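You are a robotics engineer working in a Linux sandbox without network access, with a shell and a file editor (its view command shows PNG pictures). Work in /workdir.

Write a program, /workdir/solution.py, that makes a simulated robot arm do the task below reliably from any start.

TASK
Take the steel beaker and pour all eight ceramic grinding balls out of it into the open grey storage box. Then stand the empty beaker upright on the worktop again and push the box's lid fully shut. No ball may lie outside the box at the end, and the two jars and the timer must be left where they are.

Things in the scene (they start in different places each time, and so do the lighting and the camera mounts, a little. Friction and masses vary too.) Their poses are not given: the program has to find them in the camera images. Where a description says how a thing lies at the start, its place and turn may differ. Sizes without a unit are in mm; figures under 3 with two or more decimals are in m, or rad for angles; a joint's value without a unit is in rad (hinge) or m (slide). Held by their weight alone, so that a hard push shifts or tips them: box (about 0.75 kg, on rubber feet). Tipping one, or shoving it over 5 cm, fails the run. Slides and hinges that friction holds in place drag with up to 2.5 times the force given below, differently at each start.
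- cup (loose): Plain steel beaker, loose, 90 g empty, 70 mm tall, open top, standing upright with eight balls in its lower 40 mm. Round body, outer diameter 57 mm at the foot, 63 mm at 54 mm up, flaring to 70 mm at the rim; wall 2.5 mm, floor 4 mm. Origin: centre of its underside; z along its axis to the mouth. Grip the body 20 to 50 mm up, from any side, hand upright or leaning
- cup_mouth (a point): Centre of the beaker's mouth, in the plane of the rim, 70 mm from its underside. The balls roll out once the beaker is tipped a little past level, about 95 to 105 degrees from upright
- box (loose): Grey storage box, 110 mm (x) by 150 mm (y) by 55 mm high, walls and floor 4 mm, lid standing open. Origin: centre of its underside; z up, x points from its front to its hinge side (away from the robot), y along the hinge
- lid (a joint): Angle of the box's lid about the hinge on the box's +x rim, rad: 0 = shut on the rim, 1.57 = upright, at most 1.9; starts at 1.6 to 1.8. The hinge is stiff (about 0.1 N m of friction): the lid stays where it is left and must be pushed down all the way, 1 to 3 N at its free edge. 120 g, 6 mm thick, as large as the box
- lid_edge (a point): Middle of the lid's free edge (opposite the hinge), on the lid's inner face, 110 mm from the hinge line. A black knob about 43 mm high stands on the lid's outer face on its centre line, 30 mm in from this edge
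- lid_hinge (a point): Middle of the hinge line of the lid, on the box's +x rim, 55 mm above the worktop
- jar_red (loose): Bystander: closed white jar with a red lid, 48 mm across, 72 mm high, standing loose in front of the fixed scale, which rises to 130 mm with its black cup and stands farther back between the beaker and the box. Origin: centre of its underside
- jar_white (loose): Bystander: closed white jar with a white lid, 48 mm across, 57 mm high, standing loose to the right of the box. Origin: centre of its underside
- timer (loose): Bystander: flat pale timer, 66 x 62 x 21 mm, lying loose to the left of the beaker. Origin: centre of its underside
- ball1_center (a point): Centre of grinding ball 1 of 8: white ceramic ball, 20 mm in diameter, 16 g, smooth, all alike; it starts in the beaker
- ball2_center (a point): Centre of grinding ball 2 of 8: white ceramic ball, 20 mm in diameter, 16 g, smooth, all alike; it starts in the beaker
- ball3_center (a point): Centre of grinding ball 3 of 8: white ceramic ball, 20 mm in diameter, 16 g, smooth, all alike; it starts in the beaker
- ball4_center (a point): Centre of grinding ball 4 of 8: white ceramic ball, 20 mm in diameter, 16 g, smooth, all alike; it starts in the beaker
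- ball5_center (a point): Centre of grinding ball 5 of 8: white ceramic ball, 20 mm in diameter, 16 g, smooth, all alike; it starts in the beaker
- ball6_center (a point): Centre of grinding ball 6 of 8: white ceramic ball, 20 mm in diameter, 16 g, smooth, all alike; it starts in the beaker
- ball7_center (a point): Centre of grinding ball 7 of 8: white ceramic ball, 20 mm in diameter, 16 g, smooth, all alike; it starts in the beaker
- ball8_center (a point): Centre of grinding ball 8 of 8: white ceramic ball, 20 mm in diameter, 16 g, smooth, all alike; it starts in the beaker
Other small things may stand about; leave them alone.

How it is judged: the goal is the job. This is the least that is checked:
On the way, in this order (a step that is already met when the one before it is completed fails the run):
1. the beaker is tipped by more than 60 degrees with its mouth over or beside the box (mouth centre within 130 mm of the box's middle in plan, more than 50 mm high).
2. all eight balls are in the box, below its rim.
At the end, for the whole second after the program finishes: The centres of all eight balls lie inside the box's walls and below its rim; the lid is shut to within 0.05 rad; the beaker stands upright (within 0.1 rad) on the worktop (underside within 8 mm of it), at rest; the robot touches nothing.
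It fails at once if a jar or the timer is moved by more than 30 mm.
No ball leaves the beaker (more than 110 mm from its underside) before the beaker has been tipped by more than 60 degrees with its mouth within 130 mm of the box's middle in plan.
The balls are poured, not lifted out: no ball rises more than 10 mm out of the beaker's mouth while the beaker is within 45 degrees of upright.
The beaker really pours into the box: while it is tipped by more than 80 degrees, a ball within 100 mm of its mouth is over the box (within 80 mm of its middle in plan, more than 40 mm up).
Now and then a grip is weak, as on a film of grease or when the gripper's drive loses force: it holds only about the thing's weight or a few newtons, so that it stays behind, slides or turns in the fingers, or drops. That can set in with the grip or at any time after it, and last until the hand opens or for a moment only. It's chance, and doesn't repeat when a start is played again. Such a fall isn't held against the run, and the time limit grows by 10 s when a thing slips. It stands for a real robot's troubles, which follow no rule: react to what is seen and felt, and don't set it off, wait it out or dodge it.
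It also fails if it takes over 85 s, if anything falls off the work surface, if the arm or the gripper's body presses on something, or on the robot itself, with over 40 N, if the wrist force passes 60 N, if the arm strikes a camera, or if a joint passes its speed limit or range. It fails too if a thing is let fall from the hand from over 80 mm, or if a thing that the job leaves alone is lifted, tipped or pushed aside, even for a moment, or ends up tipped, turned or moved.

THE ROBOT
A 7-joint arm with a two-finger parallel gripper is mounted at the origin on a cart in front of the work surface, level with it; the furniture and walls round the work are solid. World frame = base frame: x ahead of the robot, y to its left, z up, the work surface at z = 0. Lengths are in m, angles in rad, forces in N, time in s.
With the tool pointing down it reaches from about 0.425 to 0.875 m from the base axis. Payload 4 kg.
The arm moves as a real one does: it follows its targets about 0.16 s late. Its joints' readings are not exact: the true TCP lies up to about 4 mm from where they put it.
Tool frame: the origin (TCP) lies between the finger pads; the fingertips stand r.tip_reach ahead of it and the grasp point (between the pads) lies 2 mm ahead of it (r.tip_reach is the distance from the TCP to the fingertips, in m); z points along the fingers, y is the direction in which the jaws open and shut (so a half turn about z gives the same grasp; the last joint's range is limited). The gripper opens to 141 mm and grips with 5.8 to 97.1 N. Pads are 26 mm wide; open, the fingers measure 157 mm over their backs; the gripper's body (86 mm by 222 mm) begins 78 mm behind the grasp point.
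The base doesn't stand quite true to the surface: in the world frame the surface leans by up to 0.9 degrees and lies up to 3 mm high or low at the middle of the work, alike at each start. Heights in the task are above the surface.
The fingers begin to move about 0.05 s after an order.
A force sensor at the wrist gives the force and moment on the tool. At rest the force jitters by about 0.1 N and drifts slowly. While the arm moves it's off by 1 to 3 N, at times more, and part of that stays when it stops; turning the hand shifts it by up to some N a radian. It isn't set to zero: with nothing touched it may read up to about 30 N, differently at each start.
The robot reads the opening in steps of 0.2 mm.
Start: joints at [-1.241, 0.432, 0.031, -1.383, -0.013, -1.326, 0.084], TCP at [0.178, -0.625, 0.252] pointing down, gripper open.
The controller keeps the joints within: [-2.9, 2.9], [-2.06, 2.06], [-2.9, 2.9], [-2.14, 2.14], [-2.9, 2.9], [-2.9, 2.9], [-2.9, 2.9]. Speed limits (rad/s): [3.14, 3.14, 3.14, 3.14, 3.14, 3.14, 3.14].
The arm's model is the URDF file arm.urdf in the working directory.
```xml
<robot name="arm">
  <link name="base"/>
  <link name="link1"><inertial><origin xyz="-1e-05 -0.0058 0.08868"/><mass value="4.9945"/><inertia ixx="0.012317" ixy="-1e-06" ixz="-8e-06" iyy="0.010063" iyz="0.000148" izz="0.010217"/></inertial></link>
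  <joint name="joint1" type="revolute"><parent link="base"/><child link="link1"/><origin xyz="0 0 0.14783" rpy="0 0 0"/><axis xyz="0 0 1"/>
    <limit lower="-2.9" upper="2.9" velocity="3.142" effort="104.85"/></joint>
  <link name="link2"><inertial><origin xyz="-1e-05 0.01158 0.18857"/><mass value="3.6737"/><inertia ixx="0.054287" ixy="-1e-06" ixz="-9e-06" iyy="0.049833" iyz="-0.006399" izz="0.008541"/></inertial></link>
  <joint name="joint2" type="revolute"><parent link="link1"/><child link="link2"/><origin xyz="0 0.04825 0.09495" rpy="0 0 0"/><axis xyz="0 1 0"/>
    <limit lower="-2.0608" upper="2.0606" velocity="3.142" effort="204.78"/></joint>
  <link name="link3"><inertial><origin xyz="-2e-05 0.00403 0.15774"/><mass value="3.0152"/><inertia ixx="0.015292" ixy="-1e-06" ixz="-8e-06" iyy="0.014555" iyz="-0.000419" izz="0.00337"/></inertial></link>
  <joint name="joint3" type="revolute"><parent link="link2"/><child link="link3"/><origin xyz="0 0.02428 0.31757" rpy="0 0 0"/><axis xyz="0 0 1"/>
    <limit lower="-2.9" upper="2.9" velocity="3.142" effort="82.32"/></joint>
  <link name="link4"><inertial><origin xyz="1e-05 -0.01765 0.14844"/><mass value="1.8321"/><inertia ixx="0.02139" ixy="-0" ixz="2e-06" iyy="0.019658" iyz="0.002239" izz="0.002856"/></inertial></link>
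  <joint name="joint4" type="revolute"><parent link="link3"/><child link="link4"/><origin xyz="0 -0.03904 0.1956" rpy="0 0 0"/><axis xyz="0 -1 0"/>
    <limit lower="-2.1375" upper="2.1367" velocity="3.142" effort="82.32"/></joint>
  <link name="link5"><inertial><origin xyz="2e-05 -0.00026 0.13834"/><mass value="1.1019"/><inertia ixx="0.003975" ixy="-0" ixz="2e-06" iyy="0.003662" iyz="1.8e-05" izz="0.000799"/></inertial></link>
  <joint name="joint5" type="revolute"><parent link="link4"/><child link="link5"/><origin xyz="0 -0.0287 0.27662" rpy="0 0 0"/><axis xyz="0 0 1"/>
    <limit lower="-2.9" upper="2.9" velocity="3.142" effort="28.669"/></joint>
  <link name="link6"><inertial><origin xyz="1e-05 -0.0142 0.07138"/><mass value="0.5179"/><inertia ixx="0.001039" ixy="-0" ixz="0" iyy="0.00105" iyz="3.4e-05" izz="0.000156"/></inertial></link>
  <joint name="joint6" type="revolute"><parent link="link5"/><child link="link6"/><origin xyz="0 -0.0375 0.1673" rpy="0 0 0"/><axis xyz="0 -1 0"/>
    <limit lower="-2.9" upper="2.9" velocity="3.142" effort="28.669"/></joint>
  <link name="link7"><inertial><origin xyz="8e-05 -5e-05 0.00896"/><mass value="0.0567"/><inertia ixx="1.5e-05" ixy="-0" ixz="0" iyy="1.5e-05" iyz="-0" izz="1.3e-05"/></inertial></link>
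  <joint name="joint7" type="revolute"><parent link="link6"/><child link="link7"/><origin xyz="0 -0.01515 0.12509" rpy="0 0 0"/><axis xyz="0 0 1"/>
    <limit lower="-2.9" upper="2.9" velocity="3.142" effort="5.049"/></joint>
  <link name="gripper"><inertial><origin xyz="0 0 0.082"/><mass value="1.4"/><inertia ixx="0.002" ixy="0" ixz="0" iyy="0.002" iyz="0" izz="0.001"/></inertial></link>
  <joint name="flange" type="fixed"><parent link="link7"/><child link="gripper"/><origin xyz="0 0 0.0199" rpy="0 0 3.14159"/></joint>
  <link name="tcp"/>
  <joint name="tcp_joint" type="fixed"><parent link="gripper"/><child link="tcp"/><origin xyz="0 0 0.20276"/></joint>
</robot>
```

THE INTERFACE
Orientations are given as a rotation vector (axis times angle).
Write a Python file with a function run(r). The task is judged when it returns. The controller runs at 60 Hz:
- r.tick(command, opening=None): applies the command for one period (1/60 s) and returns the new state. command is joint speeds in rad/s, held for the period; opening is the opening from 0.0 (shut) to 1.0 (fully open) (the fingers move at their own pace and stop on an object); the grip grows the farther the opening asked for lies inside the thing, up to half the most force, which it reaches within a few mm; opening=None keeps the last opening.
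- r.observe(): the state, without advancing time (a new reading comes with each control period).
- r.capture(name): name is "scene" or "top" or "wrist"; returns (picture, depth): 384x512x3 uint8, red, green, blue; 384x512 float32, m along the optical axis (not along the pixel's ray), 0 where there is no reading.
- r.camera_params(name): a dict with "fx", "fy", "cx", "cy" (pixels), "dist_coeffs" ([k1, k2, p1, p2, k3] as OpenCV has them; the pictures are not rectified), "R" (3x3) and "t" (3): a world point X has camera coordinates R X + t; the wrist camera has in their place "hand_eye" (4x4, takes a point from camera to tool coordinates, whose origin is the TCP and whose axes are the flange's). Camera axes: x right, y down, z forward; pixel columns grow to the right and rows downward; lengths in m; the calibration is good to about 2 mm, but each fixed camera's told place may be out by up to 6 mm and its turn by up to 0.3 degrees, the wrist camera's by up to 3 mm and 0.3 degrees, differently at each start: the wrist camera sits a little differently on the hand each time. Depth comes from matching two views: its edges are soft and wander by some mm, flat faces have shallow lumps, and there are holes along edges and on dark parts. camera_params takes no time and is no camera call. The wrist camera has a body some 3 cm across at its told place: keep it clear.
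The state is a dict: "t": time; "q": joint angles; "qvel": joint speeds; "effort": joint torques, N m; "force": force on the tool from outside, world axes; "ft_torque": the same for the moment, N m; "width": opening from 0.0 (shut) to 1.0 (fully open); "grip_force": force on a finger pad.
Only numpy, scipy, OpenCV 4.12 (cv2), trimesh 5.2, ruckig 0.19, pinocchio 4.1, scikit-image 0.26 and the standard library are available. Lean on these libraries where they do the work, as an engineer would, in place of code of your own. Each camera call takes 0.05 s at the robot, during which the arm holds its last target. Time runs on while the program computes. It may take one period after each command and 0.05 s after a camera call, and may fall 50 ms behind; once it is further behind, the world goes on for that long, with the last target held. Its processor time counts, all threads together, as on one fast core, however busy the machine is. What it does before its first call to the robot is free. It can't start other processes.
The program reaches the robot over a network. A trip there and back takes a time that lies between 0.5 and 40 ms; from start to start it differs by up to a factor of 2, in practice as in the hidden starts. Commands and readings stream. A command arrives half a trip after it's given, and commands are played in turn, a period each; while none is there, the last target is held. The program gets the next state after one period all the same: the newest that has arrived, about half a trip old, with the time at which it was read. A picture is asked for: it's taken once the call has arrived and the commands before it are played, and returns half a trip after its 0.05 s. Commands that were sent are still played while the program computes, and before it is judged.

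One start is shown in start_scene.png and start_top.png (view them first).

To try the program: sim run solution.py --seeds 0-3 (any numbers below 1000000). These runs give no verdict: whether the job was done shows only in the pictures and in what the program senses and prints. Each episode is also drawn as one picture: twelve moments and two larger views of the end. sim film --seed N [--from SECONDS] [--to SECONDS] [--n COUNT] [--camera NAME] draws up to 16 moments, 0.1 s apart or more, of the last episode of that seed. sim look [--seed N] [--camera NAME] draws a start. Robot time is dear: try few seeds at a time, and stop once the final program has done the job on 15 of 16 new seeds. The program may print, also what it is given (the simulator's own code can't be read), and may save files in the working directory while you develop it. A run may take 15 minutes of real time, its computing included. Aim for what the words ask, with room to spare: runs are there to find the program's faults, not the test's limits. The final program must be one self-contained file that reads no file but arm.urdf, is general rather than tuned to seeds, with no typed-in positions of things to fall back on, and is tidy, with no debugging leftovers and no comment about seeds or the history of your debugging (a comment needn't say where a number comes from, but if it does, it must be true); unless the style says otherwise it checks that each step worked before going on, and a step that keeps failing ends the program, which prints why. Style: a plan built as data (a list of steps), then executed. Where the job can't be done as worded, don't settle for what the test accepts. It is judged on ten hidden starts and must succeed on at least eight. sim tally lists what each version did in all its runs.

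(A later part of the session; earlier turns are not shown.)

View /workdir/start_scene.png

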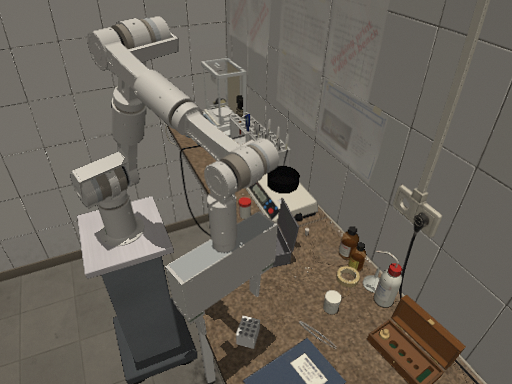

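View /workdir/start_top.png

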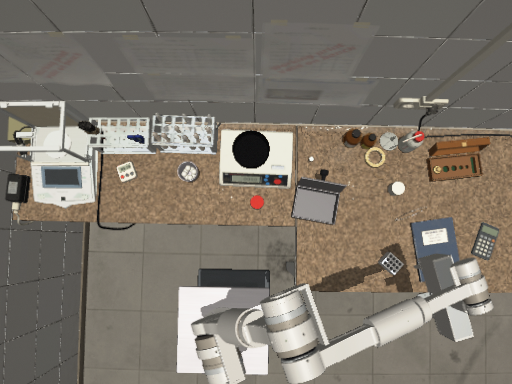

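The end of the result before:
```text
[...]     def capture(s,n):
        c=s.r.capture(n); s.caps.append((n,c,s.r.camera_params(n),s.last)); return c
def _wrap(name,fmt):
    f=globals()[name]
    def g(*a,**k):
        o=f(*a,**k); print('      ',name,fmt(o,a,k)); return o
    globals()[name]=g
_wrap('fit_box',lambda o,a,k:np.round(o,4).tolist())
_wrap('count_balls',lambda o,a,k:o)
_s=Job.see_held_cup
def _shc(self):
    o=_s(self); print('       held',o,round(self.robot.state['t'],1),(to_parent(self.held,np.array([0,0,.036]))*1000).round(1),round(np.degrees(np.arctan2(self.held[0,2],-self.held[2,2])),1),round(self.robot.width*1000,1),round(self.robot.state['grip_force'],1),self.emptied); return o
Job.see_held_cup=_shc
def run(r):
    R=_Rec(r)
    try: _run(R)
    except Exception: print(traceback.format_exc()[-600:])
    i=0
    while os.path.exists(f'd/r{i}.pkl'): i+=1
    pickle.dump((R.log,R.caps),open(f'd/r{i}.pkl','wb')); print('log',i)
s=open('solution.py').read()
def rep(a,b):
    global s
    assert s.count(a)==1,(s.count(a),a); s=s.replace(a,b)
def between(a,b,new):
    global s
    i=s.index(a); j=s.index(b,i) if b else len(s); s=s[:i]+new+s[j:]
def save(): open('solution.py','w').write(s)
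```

```bash
cd /workdir && sed -n 376,900p solution.py
```

```text
        plane = np.linalg.lstsq(basis[near], points[near, 2], rcond=None)[0]
    return plane


def template_score(heights, parts):
    """Per cell, the product over (mask, low, high) of the mask's share with a height between."""
    score = 1.0
    for mask, low, high in parts:
        fits = ((heights > low) & (heights < high)).astype(np.float32)
        score = score * cv2.filter2D(fits, -1, (mask / mask.sum()).astype(np.float32))
    return score


def best_cell(score):
    cell = np.unravel_index(np.argmax(score), MAP_SHAPE)
    return score[cell], MAP_ORIGIN + CELL * np.array(cell)


class Box(namedtuple("Box", "x y yaw lid z")):
    """The box's place and turn, its lid's angle, and the worktop's height under it."""

    @property
    def frame(self):
        return pose((self.x, self.y, self.z), self.yaw)

    @property
    def lid_frame(self):
        """Origin in the middle of the hinge; the lid lies along -x, its outer face towards +z."""
        return self.frame @ pose((BOX_HALF[0], 0, BOX_HEIGHT), pitch=self.lid)

    def body_distance(self, points):
        return block_distance(to_local(self.frame, points), (*-BOX_HALF, 0),
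                              (*BOX_HALF, BOX_HEIGHT))

    def lid_distance(self, points):
        return block_distance(to_local(self.lid_frame, points), (-LID_LENGTH, -BOX_HALF[1], 0),
                              (0, BOX_HALF[1], LID_THICKNESS))

    def knob_distance(self, points):
        return block_distance(to_local(self.lid_frame, points), (-0.098, -0.018, 0),
                              (-0.062, 0.018, LID_THICKNESS + 0.043))

    def distance(self, points):
        return np.minimum.reduce([self.body_distance(points), self.lid_distance(points),
                                  self.knob_distance(points)])

    def wall_distance(self, points):
        """Distance from the middle of the walls."""
        local = to_local(self.frame, points)
        return np.hypot((np.abs(local[..., :2]) - BOX_HALF + BOX_WALL / 2).max(axis=-1),
                        np.maximum(local[..., 2] - BOX_HEIGHT, 0))

    def shell_distance(self, points):
        """Distance from the walls and from a layer of balls on the floor."""
        balls = block_distance(to_local(self.frame, points), (*-BOX_HALF, 0),
                               (*BOX_HALF, BOX_WALL + 2 * BALL_RADIUS))
        return np.minimum(self.wall_distance(points) - BOX_WALL / 2, balls)

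    def misfit(self, points, eyes):
        """Distance from the walls, the lid's free edge, or the face of the lid that an eye sees."""
        x, y, z = to_local(self.lid_frame, points).T
        face = LID_THICKNESS * (to_local(self.lid_frame, eyes)[:, 2] > LID_THICKNESS / 2)
        to_face = np.hypot(x - x.clip(-LID_LENGTH, 0), z - face)
        to_edge = np.hypot(x + LID_LENGTH, z - z.clip(0, LID_THICKNESS))
        to_lid = np.hypot(np.minimum(to_face, to_edge), y - y.clip(-BOX_HALF[1], BOX_HALF[1]))
        return np.minimum(self.wall_distance(points), to_lid)


def detect_box(heights):
    """Rough (x, y, yaw) of the open box in a height map."""
    x, y = np.indices((61, 61)) * CELL - 30 * CELL
    found = []
    for yaw in rad(np.arange(-60, 61, 5)):
        u, v = x * np.cos(yaw) + y * np.sin(yaw), y * np.cos(yaw) - x * np.sin(yaw)
        edge = np.maximum(np.abs(u) - BOX_HALF[0], np.abs(v) - BOX_HALF[1])
        parts = [((np.abs(edge + BOX_WALL / 2) < CELL / 2) & (u < 0.045), 0.025, 0.07),
                 (edge < -0.018, -0.005, 0.03),
                 ((np.abs(u - 0.066) < 0.008) & (np.abs(v) < BOX_HALF[1]), 0.07, 0.19)]
        score, place = best_cell(template_score(heights, parts))
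        found.append((score, *place, yaw))
    score, *guess = max(found)
    if score < 0.2:
        raise StepFailed("no open box is in sight")
    return guess


def fit_box(views, box):
    """Refine a box's pose and its lid's angle."""
    sights = []
    for view in views:
        near = view.points[(np.abs(view.points[:, :2] - box[:2]).max(axis=1) < 0.15)
                           & (view.points[:, 2] > box.z + 0.03)]
        sights.append(np.hstack([near, np.tile(view.eye, (len(near), 1))]))
    points, eyes = np.hsplit(thinned(np.vstack(sights), 5000), 2)
    lids = [box._replace(lid=lid) for lid in np.arange(0, 1.95, 0.05)]
    box = max(lids, key=lambda b: np.sum(b.misfit(points, eyes) < 0.005))
    for reach in (0.012, 0.006):
        near = box.misfit(points, eyes) < reach
        if near.sum() < max(200, 0.4 * np.sum(box.distance(points) < 0.02)):
            raise StepFailed("what is seen does not match the box")
        fit = optimize.least_squares(lambda p: Box(*p, box.z).misfit(points[near], eyes[near]),
                                     box[:4], loss="cauchy", f_scale=0.002,
                                     x_scale=[1, 1, 10, 10], max_nfev=15)
        box = Box(*fit.x, box.z)
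    return box


def detect_cup(heights):
    """Rough (x, y) of the upright beaker in a height map, or None."""
    radius = np.hypot(*(np.indices((31, 31)) * CELL - 15 * CELL))
    parts = [(np.abs(radius - CUP_RIM + CELL / 2) < CELL / 2, 0.045, 0.08),
             (radius < 0.02, -0.005, 0.052),
             (np.abs(radius - 0.052) < 0.004, -0.02, 0.045)]
    score, place = best_cell(template_score(heights, parts))
    return place if score > 0.3 else None


def cup_misfit(cup, points, eye):
    """Distance of points from the face of the beaker's wall that the eye sees; negative inside."""
    p, eye = to_local(cup, points), to_local(cup, eye)
    radius = np.hypot(p[:, 0], p[:, 1])
    inner_face = np.sum(p[:, :2] * (eye - p)[:, :2], axis=1) < 0
    off_wall = radius - np.interp(p[:, 2], *CUP_PROFILE.T[::-1]) + CUP_WALL * inner_face
    beyond = np.maximum(p[:, 2] - CUP_HEIGHT, 0) + np.maximum(-p[:, 2], 0)
    return np.where(beyond > 0, np.hypot(off_wall, beyond), off_wall)


def fit_cup(points, eye, guesses):
    """Best beaker pose from the guesses, the first favoured, and how many points lie on its wall.

    Points inside the beaker may be balls and count for little; points outside speak against it.
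    A fit that explains too small a share of the points is given a count of zero.
    """
    def moved(cup, p):
        change = pose(p[:3])
        change[:3, :3] = pin.exp3(np.array([p[3], p[4], 0]) / CUP_RIM)
        return cup @ shifted(change, CUP_MIDDLE) @ pose(-CUP_MIDDLE)

    def residuals(cup, scale):
        misfit = cup_misfit(cup, sample, eye)
        return misfit / np.hypot(1, misfit / np.where(misfit > 0, 3 * scale, scale))

    def refined(cup):
        for scale in (0.002, 0.001):
            fit = optimize.least_squares(lambda p: 1000 * residuals(moved(cup, p), scale),
                                         np.zeros(5), x_scale=0.003, max_nfev=15, ftol=1e-3)
            cup = moved(cup, fit.x)
        return cup

    def cost(cup, scale=0.001):
        return np.sum(residuals(cup, scale) ** 2)

    if len(points) < 100:
        return guesses[0], 0
    sample = thinned(points, 1200)
    others = sorted(guesses[1:], key=lambda guess: cost(guess, 0.002))[:3]
    cups = [refined(guess) for guess in [guesses[0], *others]]
    cup = cups[np.argmin([cost(cup) * (1.2 if i else 1.0) for i, cup in enumerate(cups)])]
    on_wall = np.abs(cup_misfit(cup, points, eye)) < 0.0015
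    return cup, on_wall.sum() if on_wall.mean() > 0.28 else 0


def count_balls(points, box):
    """Number of balls lying on the floor of the box."""
    local = to_local(box.frame, points)
    inside = np.all(np.abs(local[:, :2]) < BOX_HALF - BOX_WALL - 0.003, axis=1)
    floor = np.percentile(local[inside, 2], 25) if inside.any() else 0.0
    height = local[:, 2] - floor
    tops = local[inside & (height > 1.5 * BALL_RADIUS) & (height < 2.6 * BALL_RADIUS), :2]
    pixel_area = np.prod(2 * (BOX_HALF - BOX_WALL - 0.003)) / max(inside.sum(), 1)
    count = 0
    while len(tops):
        apart = np.linalg.norm(thinned(tops, 600)[:, None] - tops, axis=2)
        crowd = np.sum(apart < 0.7 * BALL_RADIUS, axis=1)
        if crowd.max() * pixel_area < 0.5 * np.pi * (0.7 * BALL_RADIUS) ** 2:
            break
        tops = tops[apart[np.argmax(crowd)] > 1.25 * BALL_RADIUS]
        count += 1
    return count


def lid_slope(points, box):
    """Angle against the worktop of a lid that lies about flat on the box; None if it does not."""
    local = to_local(box.frame, points)
    over = np.all(np.abs(local[:, :2]) < BOX_HALF - 0.01, axis=1) & (np.abs(local[:, 1]) > 0.025)
    lid = local[over] - [0, 0, BOX_HEIGHT + LID_THICKNESS]
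    if len(lid) < 200 or np.mean(np.abs(lid[:, 2]) < 0.012) < 0.9:
        return None
    around = local[np.linalg.norm(local[:, :2], axis=1) < 0.2]
    return fit_plane(around)[0] - fit_plane(lid)[0]


class Bench:
    """The worktop, the box, the beaker, and the distance to everything else."""

    def __init__(self, views, overview):
        points = np.vstack([view.points[::3] for view in views])
        self.plane = fit_plane(points)
        heights = self.heights_of(points)
        x, y, yaw = detect_box(heights)
        self.box = fit_box(views, Box(x, y, yaw, np.pi / 2, self.level((x, y))))
        place = detect_cup(heights)
        if place is None:
            raise StepFailed("no upright beaker is in sight")
        self.cup = self.standing_at(place)
        self.map_obstacles(np.vstack([view.points[view.flat][::3] for view in views]), overview)

    def level(self, places):
        return np.asarray(places)[..., :2] @ self.plane[:2] + self.plane[2]

    def standing_at(self, place, yaw=0.0):
        return pose((*place[:2], self.level(place)), yaw)

    def heights_of(self, points):
        return height_map(points) - self.level(cell_centres())

    def map_obstacles(self, points, overview):
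        """Build the distance field of all but the box and the beaker, and the map of free room."""
        cells = cell_centres()
        on_box = np.abs(points[:, :2] - self.box[:2]).max(axis=1) < 0.18
        on_box[on_box] = self.box.distance(points[on_box]) < 0.010 + 0.1 * points[on_box, 2]
        near = self.heights_of(points[~on_box])
        from_cup = np.linalg.norm(cells - self.cup[:2, 3], axis=-1) - CUP_RIM
        near[from_cup < 0.012] = 0.0

        # The top camera, aligned to the survey, adds what is tall or was out of sight.
        points = overview.points[overview.flat]
        on_arm = ((points[:, 2] > MAP_TOP) | (np.hypot(points[:, 0], points[:, 1]) < 0.25)
                  | (np.linalg.norm(points - backed_off(overview.tool, 0.14)[:3, 3], axis=1) < 0.2))
        far = ndimage.grey_closing(np.maximum(self.heights_of(points[~on_arm]), -1.0), 3)
        inner = (slice(6, -6), slice(6, -6))
        mismatch = cv2.matchTemplate(far.clip(-0.03, 0.15).astype(np.float32),
                                     near[inner].clip(-0.03, 0.15).astype(np.float32),
                                     cv2.TM_SQDIFF, mask=np.isfinite(near[inner]).astype(np.uint8))
        far = np.roll(far, 6 - np.array(np.unravel_index(mismatch.argmin(), (13, 13))), (0, 1))
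        by_box = block_distance(to_local(self.box.frame, np.dstack([cells, np.zeros(MAP_SHAPE)])),
                                (-0.075, -0.10, -1), (0.15, 0.10, 1)) < 0
        useful = ~by_box & (from_cup > 0.035) & (far > np.where(np.isfinite(near), 0.14, 0.03))
        heights = np.where(useful, np.maximum(near, far), near)

        # Each layer holds the distance to what reaches up to it or to a layer below it.
        layers = np.arange(0, MAP_TOP, 2 * CELL)
        solid = np.where(heights > 0.012, heights, -1.0)
        plan_distances = np.array([
            cv2.distanceTransform((solid < z - CELL).astype(np.uint8), cv2.DIST_L2, 5)
            for z in layers]).clip(0, 100) * CELL
        self.field = plan_distances.copy()
        for k in range(1, 12):
            self.field[k:] = np.minimum(self.field[k:],
                                        np.hypot(plan_distances[:-k], 2 * CELL * k))
        taken = ndimage.binary_opening(~(np.abs(near) < 0.006), np.ones((2, 2)))
        self.room = ndimage.distance_transform_edt(~taken) * CELL

    def clutter_distance(self, points):
        index = np.stack([(points[..., 2] - self.level(points)) / (2 * CELL),
                          *np.moveaxis((points[..., :2] - MAP_ORIGIN) / CELL, -1, 0)])
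        return ndimage.map_coordinates(self.field, index, order=1, mode="nearest")

    def cup_distance(self, points):
        p = to_local(self.cup, points)
        section = np.stack([np.hypot(p[..., 0], p[..., 1]), p[..., 2]], axis=-1)
        return block_distance(section, (-CUP_RIM, 0), (CUP_RIM, CUP_HEIGHT))

    def clearance(self, tools, hand, held=None, ignore=()):
        """Per tool pose, the least distance from the hand and a held beaker to anything."""
        tools = np.asarray(tools)
        body = hand if held is None else np.vstack([hand, to_parent(held, CUP_SURFACE)])
        points = body @ tools[:, :3, :3].transpose(0, 2, 1) + tools[:, None, :3, 3]
        fingertip_allowance = np.where(hand[:, 2] > -0.03, 0.014, 0.0)
        above = (points[..., 2] - self.level(points))[:, :len(hand)] + fingertip_allowance
        bulky, slim = points[:, :len(HAND_BODY)], points[:, len(HAND_BODY):]
        distances = [self.clutter_distance(points), above,
                     self.box.body_distance(bulky), self.box.shell_distance(slim)]
        if held is None and "cup" not in ignore:
            distances.append(self.cup_distance(points))
        if "lid" not in ignore:
            lid = to_parent(self.box.lid_frame, LID_SURFACE) - tools[:, None, :3, 3]
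            distances += [block_distance(lid @ tools[:, :3, :3], *HAND_HOUSING),
                          self.box.lid_distance(slim), self.box.knob_distance(points)]
        return np.min([each.min(axis=1) for each in distances], axis=0)

    def path_clearance(self, path, hand, held=None, ignore=()):
        """Clearance of the hand and the arm at each point of a path."""
        tools, centres = [], []
        for q in path.joints:
            tools.append(forward(q))
            centres.append([DATA.oMi[joint].act(np.array(centre, float))
                            for joint, centre, _ in ARM_SPHERES])
        centres = np.array(centres)
        arm = np.minimum(self.clutter_distance(centres), self.box.distance(centres))
        arm = (arm - [radius for _, _, radius in ARM_SPHERES]).min(axis=1)
        return np.minimum(arm, self.clearance(tools, hand, held, ignore))

    def free_places(self, near):
        """Places for the beaker, well clear of all else and not behind the lid; nearest first."""
        places = cell_centres()[::5, ::5][self.room[::5, ::5] > CUP_RIM + 0.025]
        middles = np.column_stack([places, np.full(len(places), CUP_HEIGHT / 2)])
        x, y, _ = to_local(self.box.frame, middles).T
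        behind_lid = (x > BOX_HALF[0]) & (np.abs(y) < 0.2)
        places = places[(self.box.distance(middles) > CUP_RIM + 0.03) & ~behind_lid]
        return places[np.argsort(np.linalg.norm(places - near[:2], axis=1))]


# ---------------------------------------------------------------- motions of the job

def grasp_pose(cup, spin, lean):
    """Tool pose that grips the beaker's body, leaning away from its axis."""
    return cup @ backed_off(hand_pose((0, 0, GRIP_HEIGHT), spin, lean), GRASP_AHEAD)


def aligned(held):
    """The same beaker in the tool frame, with its x axis square to the jaws."""
    axis = held[:3, 2]
    x = np.cross([0.0, -1.0, 0.0], axis)
    x /= np.linalg.norm(x)
    result = held.copy()
    result[:3, :3] = np.column_stack([x, np.cross(axis, x), axis])
    return result


def pour_pose(box, held, lip, swing, tilt, roll):
    """Tool pose that holds the beaker tipped, with its lip at a point of the box's frame.

    The beaker pours along the hinge, swung towards the box's front by `swing`; `roll` turns
    the hand about the beaker's axis, away from the lid.
    """
    at_lip = pose(lip, -np.pi / 2 - swing, tilt)
    return box.frame @ at_lip @ pose((-CUP_RIM, 0, -CUP_HEIGHT), roll) @ np.linalg.inv(held)


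def plan_pour(bench, held, hand, q, lip, swing):
    """Legs of a pour about one place of the lip, and their least clearance; None if blocked.

    The first tilt of the profile is left out if the arm cannot fold that far.
    """
    deviations, legs, least = rad(np.arange(-20, 13, 4)), [], np.inf
    for index, (tilt, rate, rise) in enumerate(POUR_PROFILE):
        rolls = rad(np.interp(tilt, [45, 85], [4, 34])) + deviations
        tools = [pour_pose(bench.box, held, np.add(lip, [0, 0, rise]), swing, rad(tilt), roll)
                 for roll in rolls]
        room = bench.clearance(tools, hand, held).clip(max=0.013)
        for i in np.argsort(0.004 * np.abs(deviations) - room):
            reached = inverse(tools[i], q, JOINT_SPARE) if room[i] > MARGIN + 0.001 else None
            if reached is not None:
                q, least = reached, min(least, room[i])
                legs.append(Leg(tools[i], 0.1, rad(rate)))
                break
        else:
            if index > 0:
                return None
    return legs, least


def pour_plans(bench, held, hand, q):
    """Clear ways of pouring, each a list of legs: the lowest first, and of those the roomiest."""
    for height in LIP_HEIGHTS:
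        plans = [plan_pour(bench, held, hand, q, (x, -0.022, height), swing)
                 for swing in rad([-6, 2, 10]) for x in (-0.002, -0.007, -0.012)]
        for legs, _ in sorted(filter(None, plans), key=lambda p: -p[1] - 0.001 * len(p[0])):
            yield legs


def lid_push_poses(box, tip_reach, start_lean, end_lean):
    """Tool poses that take the fingertips down behind the lid and fold it nearly shut.

    The contact slides towards the hinge as it goes, so that friction presses the box down
    and does not help to tip it.
    """
    corners = np.array([[side * PAD_HALF_WIDTH, 0, tip_reach] for side in (-1, 1)])

    def touching(angle, radius, lean):
        lid = box._replace(lid=angle).lid_frame
        T = hand_pose((0, 0, 0), box.yaw, lean)
        corner = min(to_parent(T, corners), key=lambda c: c @ lid[:3, 2])
        return shifted(T, to_parent(lid, np.array([-radius, 0, LID_THICKNESS])) - corner)

    first = min(box.lid, np.pi / 2 - start_lean)
    poses = [touching(angle, np.interp(angle, [0.5, np.pi / 2], [0.082, 0.096]),
                      np.interp(angle, [0, first], [end_lean, start_lean]))
             for angle in np.linspace(first, min(first, 0.14), 12)]
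    if box.lid > 1.3:
        behind = touching(box.lid, LID_LENGTH, start_lean) @ pose((0.014, 0, 0.014))
    else:
        behind = shifted(poses[0], 0.014 * box.lid_frame[:3, 2])
    return [backed_off(behind, 0.04), behind] + poses


# ---------------------------------------------------------------- the job

class Job:
    """The steps of the job and what they have learnt about the scene."""

    def __init__(self, r):
        self.robot = Robot(r)
        self.bench = None
        self.held = None                # pose of the beaker in the tool frame while it is held
        self.gripped = None             # that pose as it was when the fingers closed
        self.grip_state = None          # robot state when that pose was last measured
        self.pour_legs = []
        self.pour_cups = []             # poses of the beaker at the ends of those legs
        self.emptied = False
        self.cup_in_doubt = False       # the hand has been at the beaker since it was seen at rest

    # -------- moving

    def checked(self, legs, opening, ignore=(), q=None, margin=MARGIN):
        """Path along the legs if the arm can follow it and it keeps clear, else None."""
        path = trace(self.robot.q if q is None else q, legs)
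        if path is None:
            return None
        room = self.bench.path_clearance(path, self.robot.hand_points(opening), self.held, ignore)
        needed = min(margin, room[0] - 0.003, max(MARGIN, room[-1] - 0.003))
        return path if room.min() >= needed else None

    def route(self, goal, opening, speed=0.4, turn_rate=1.4):
        """Lowest clear path to a goal: up, across and down. None if there is none."""
        start, hand = self.robot.tool, self.robot.hand_points(opening)
        low = min(start[2, 3], goal[2, 3])
        least = min(ROOMY, self.bench.clearance([start, goal], hand, self.held).min() - 0.003)
        for height, bulge in itertools.product(low + np.arange(0.02, 0.33, 0.025), (0, 0.04, 0.08)):
            up, over = (raised(T, max(height - T[2, 3], 0)) for T in (start, goal))
            across = list(line(up, over))
            middle = across[len(across) // 2]
            middle = shifted(middle, np.append(middle[:2, 3], 0) * bulge / np.hypot(*middle[:2, 3]))
            samples = [*line(up, middle), *line(middle, over)][::2]
            if (not all(map(within_reach, samples)) or not self.room_to_slip(samples)
                    or self.bench.clearance(samples, hand, self.held).min() < least):
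                continue
            path = self.checked([Leg(T, speed, turn_rate) for T in (up, middle, over, goal)],
                                opening, margin=ROOMY)
            if path:
                return path
        return None

    def room_to_slip(self, tools):
        """Whether a held beaker clears the worktop, and the clutter even if it slides down."""
        if self.held is None:
            return True
        points = np.vstack([to_parent(T @ self.held, CUP_SURFACE) for T in tools])
        return ((points[:, 2] - self.bench.level(points)).min() > 0.01
                and self.bench.clutter_distance(points - [0, 0, 0.025]).min() > 0.005)

    def go(self, goals, opening):
        """Take the empty hand to the first of the goals that it can get to, and return that."""
        for goal in goals:
            path = within_reach(goal) and self.route(goal, opening)
            if path:
                self.robot.set_opening(opening, wait=False)
                self.robot.follow(path)
                return goal
        raise StepFailed("no clear path was found")

    def traced(self, legs):
        """Path along legs whose clearance has been seen to already."""
        path = trace(self.robot.q, legs)
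        if path is None:
            raise StepFailed("the arm cannot follow the motion")
        return path

    def move(self, legs, blend=0.35):
        self.robot.follow(self.traced(legs), blend=blend)

    def look_down_on(self, place, heights=(0.22, 0.28, 0.34), turn=0):
        """Put the wrist camera over a place and look; `turn` varies the direction of the hand."""
        views = [hand_pose((*place[:2], height), yaw) @ pose((-0.03, 0, 0))
                 for height in heights for yaw in np.roll(rad([-45, -90, -15]), -turn)]
        self.go([T for T in views if within_reach(T, 0.02)], PUSH_OPENING)
        return self.robot.look()

    # -------- the beaker

    def loose_points(self, view, centre, reach):
        """Points near a place that are not of the worktop, the box, balls in it, or clutter."""
        points = view.points[view.flat]
        points = points[np.linalg.norm(points - centre, axis=1) < reach]
        floor = np.where(self.bench.box.body_distance(points) < 0, 0.034, 0.008)
        return points[(points[:, 2] - self.bench.level(points) > floor)
                      & (self.bench.clutter_distance(points) > 0.006)
                      & (self.bench.box.wall_distance(points) > 0.010)
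                      & (self.bench.box.lid_distance(points) > 0.008)]

    def accept_cup(self, view, guesses, upright_within=0.07):
        """Fit the beaker at rest in a view; return whether enough of it is seen."""
        centre = to_parent(guesses[0], CUP_MIDDLE)
        cup, support = fit_cup(self.loose_points(view, centre, 0.075), view.eye, guesses)
        if support * np.sum((centre - view.eye) ** 2) < 40:     # pixels, as if seen from 1 m
            return False
        upright = tilt_of(cup) < upright_within and cup[2, 3] - self.bench.level(centre) < 0.015
        self.bench.cup = self.bench.standing_at(cup[:3, 3]) if upright else cup
        return True

    def find_cup(self):
        """Look from above for the beaker, standing or lying, near where it was last."""
        bench, last = self.bench, self.bench.cup[:3, 3]
        for turn, offset in enumerate([(0, 0), (0, -0.12), (0, 0.12)]):
            place = last[:2] + offset
            place *= max(1.0, 0.48 / np.linalg.norm(place))
            view = self.look_down_on(place, (0.26, 0.32), turn)
            points = self.loose_points(view, last, 0.35)
            points = points[bench.box.knob_distance(points) > 0.01]
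            covered = np.isfinite(height_map(points)).astype(np.float32)
            _, centre = best_cell(ndimage.gaussian_filter(covered, 0.02 / CELL))
            guesses = [bench.standing_at(centre)]
            for yaw, height in itertools.product(rad(np.arange(0, 360, 15)), (0.032, 0.06)):
                lying = pose((*centre, bench.level(centre) + height), yaw, rad(85))
                guesses.append(lying @ pose(-CUP_MIDDLE))
            if self.accept_cup(view, guesses, upright_within=0.3):
                return
        raise StepFailed("the beaker is nowhere to be seen")

    def see_held_cup(self):
        """Measure the beaker in the hand and see if it has emptied; return whether it is there."""
        view = self.robot.look()
        if not GRIP_CLOSED + 0.0005 < self.robot.width < 2 * CUP_RIM + 0.003:
            return False
        points = self.loose_points(view, view.tool[:3, 3], 0.075)
        guesses = [view.tool @ pose(pitch=turn) @ self.held @ pose((0, 0, slide))
                   for turn in rad(np.arange(-90, 91, 10)) for slide in (-0.024, -0.012, 0, 0.012)]
        cup, support = fit_cup(points, view.eye, [view.tool @ self.held] + guesses)
        if support < 800 or np.linalg.norm(to_local(cup, view.tool[:3, 3]) - CUP_MIDDLE) > 0.05:
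            return False
        self.held = aligned(np.linalg.inv(view.tool) @ cup)
        self.grip_state = self.robot.state
        if tilt_of(cup) > rad(80):
            inside = to_local(cup, points)
```

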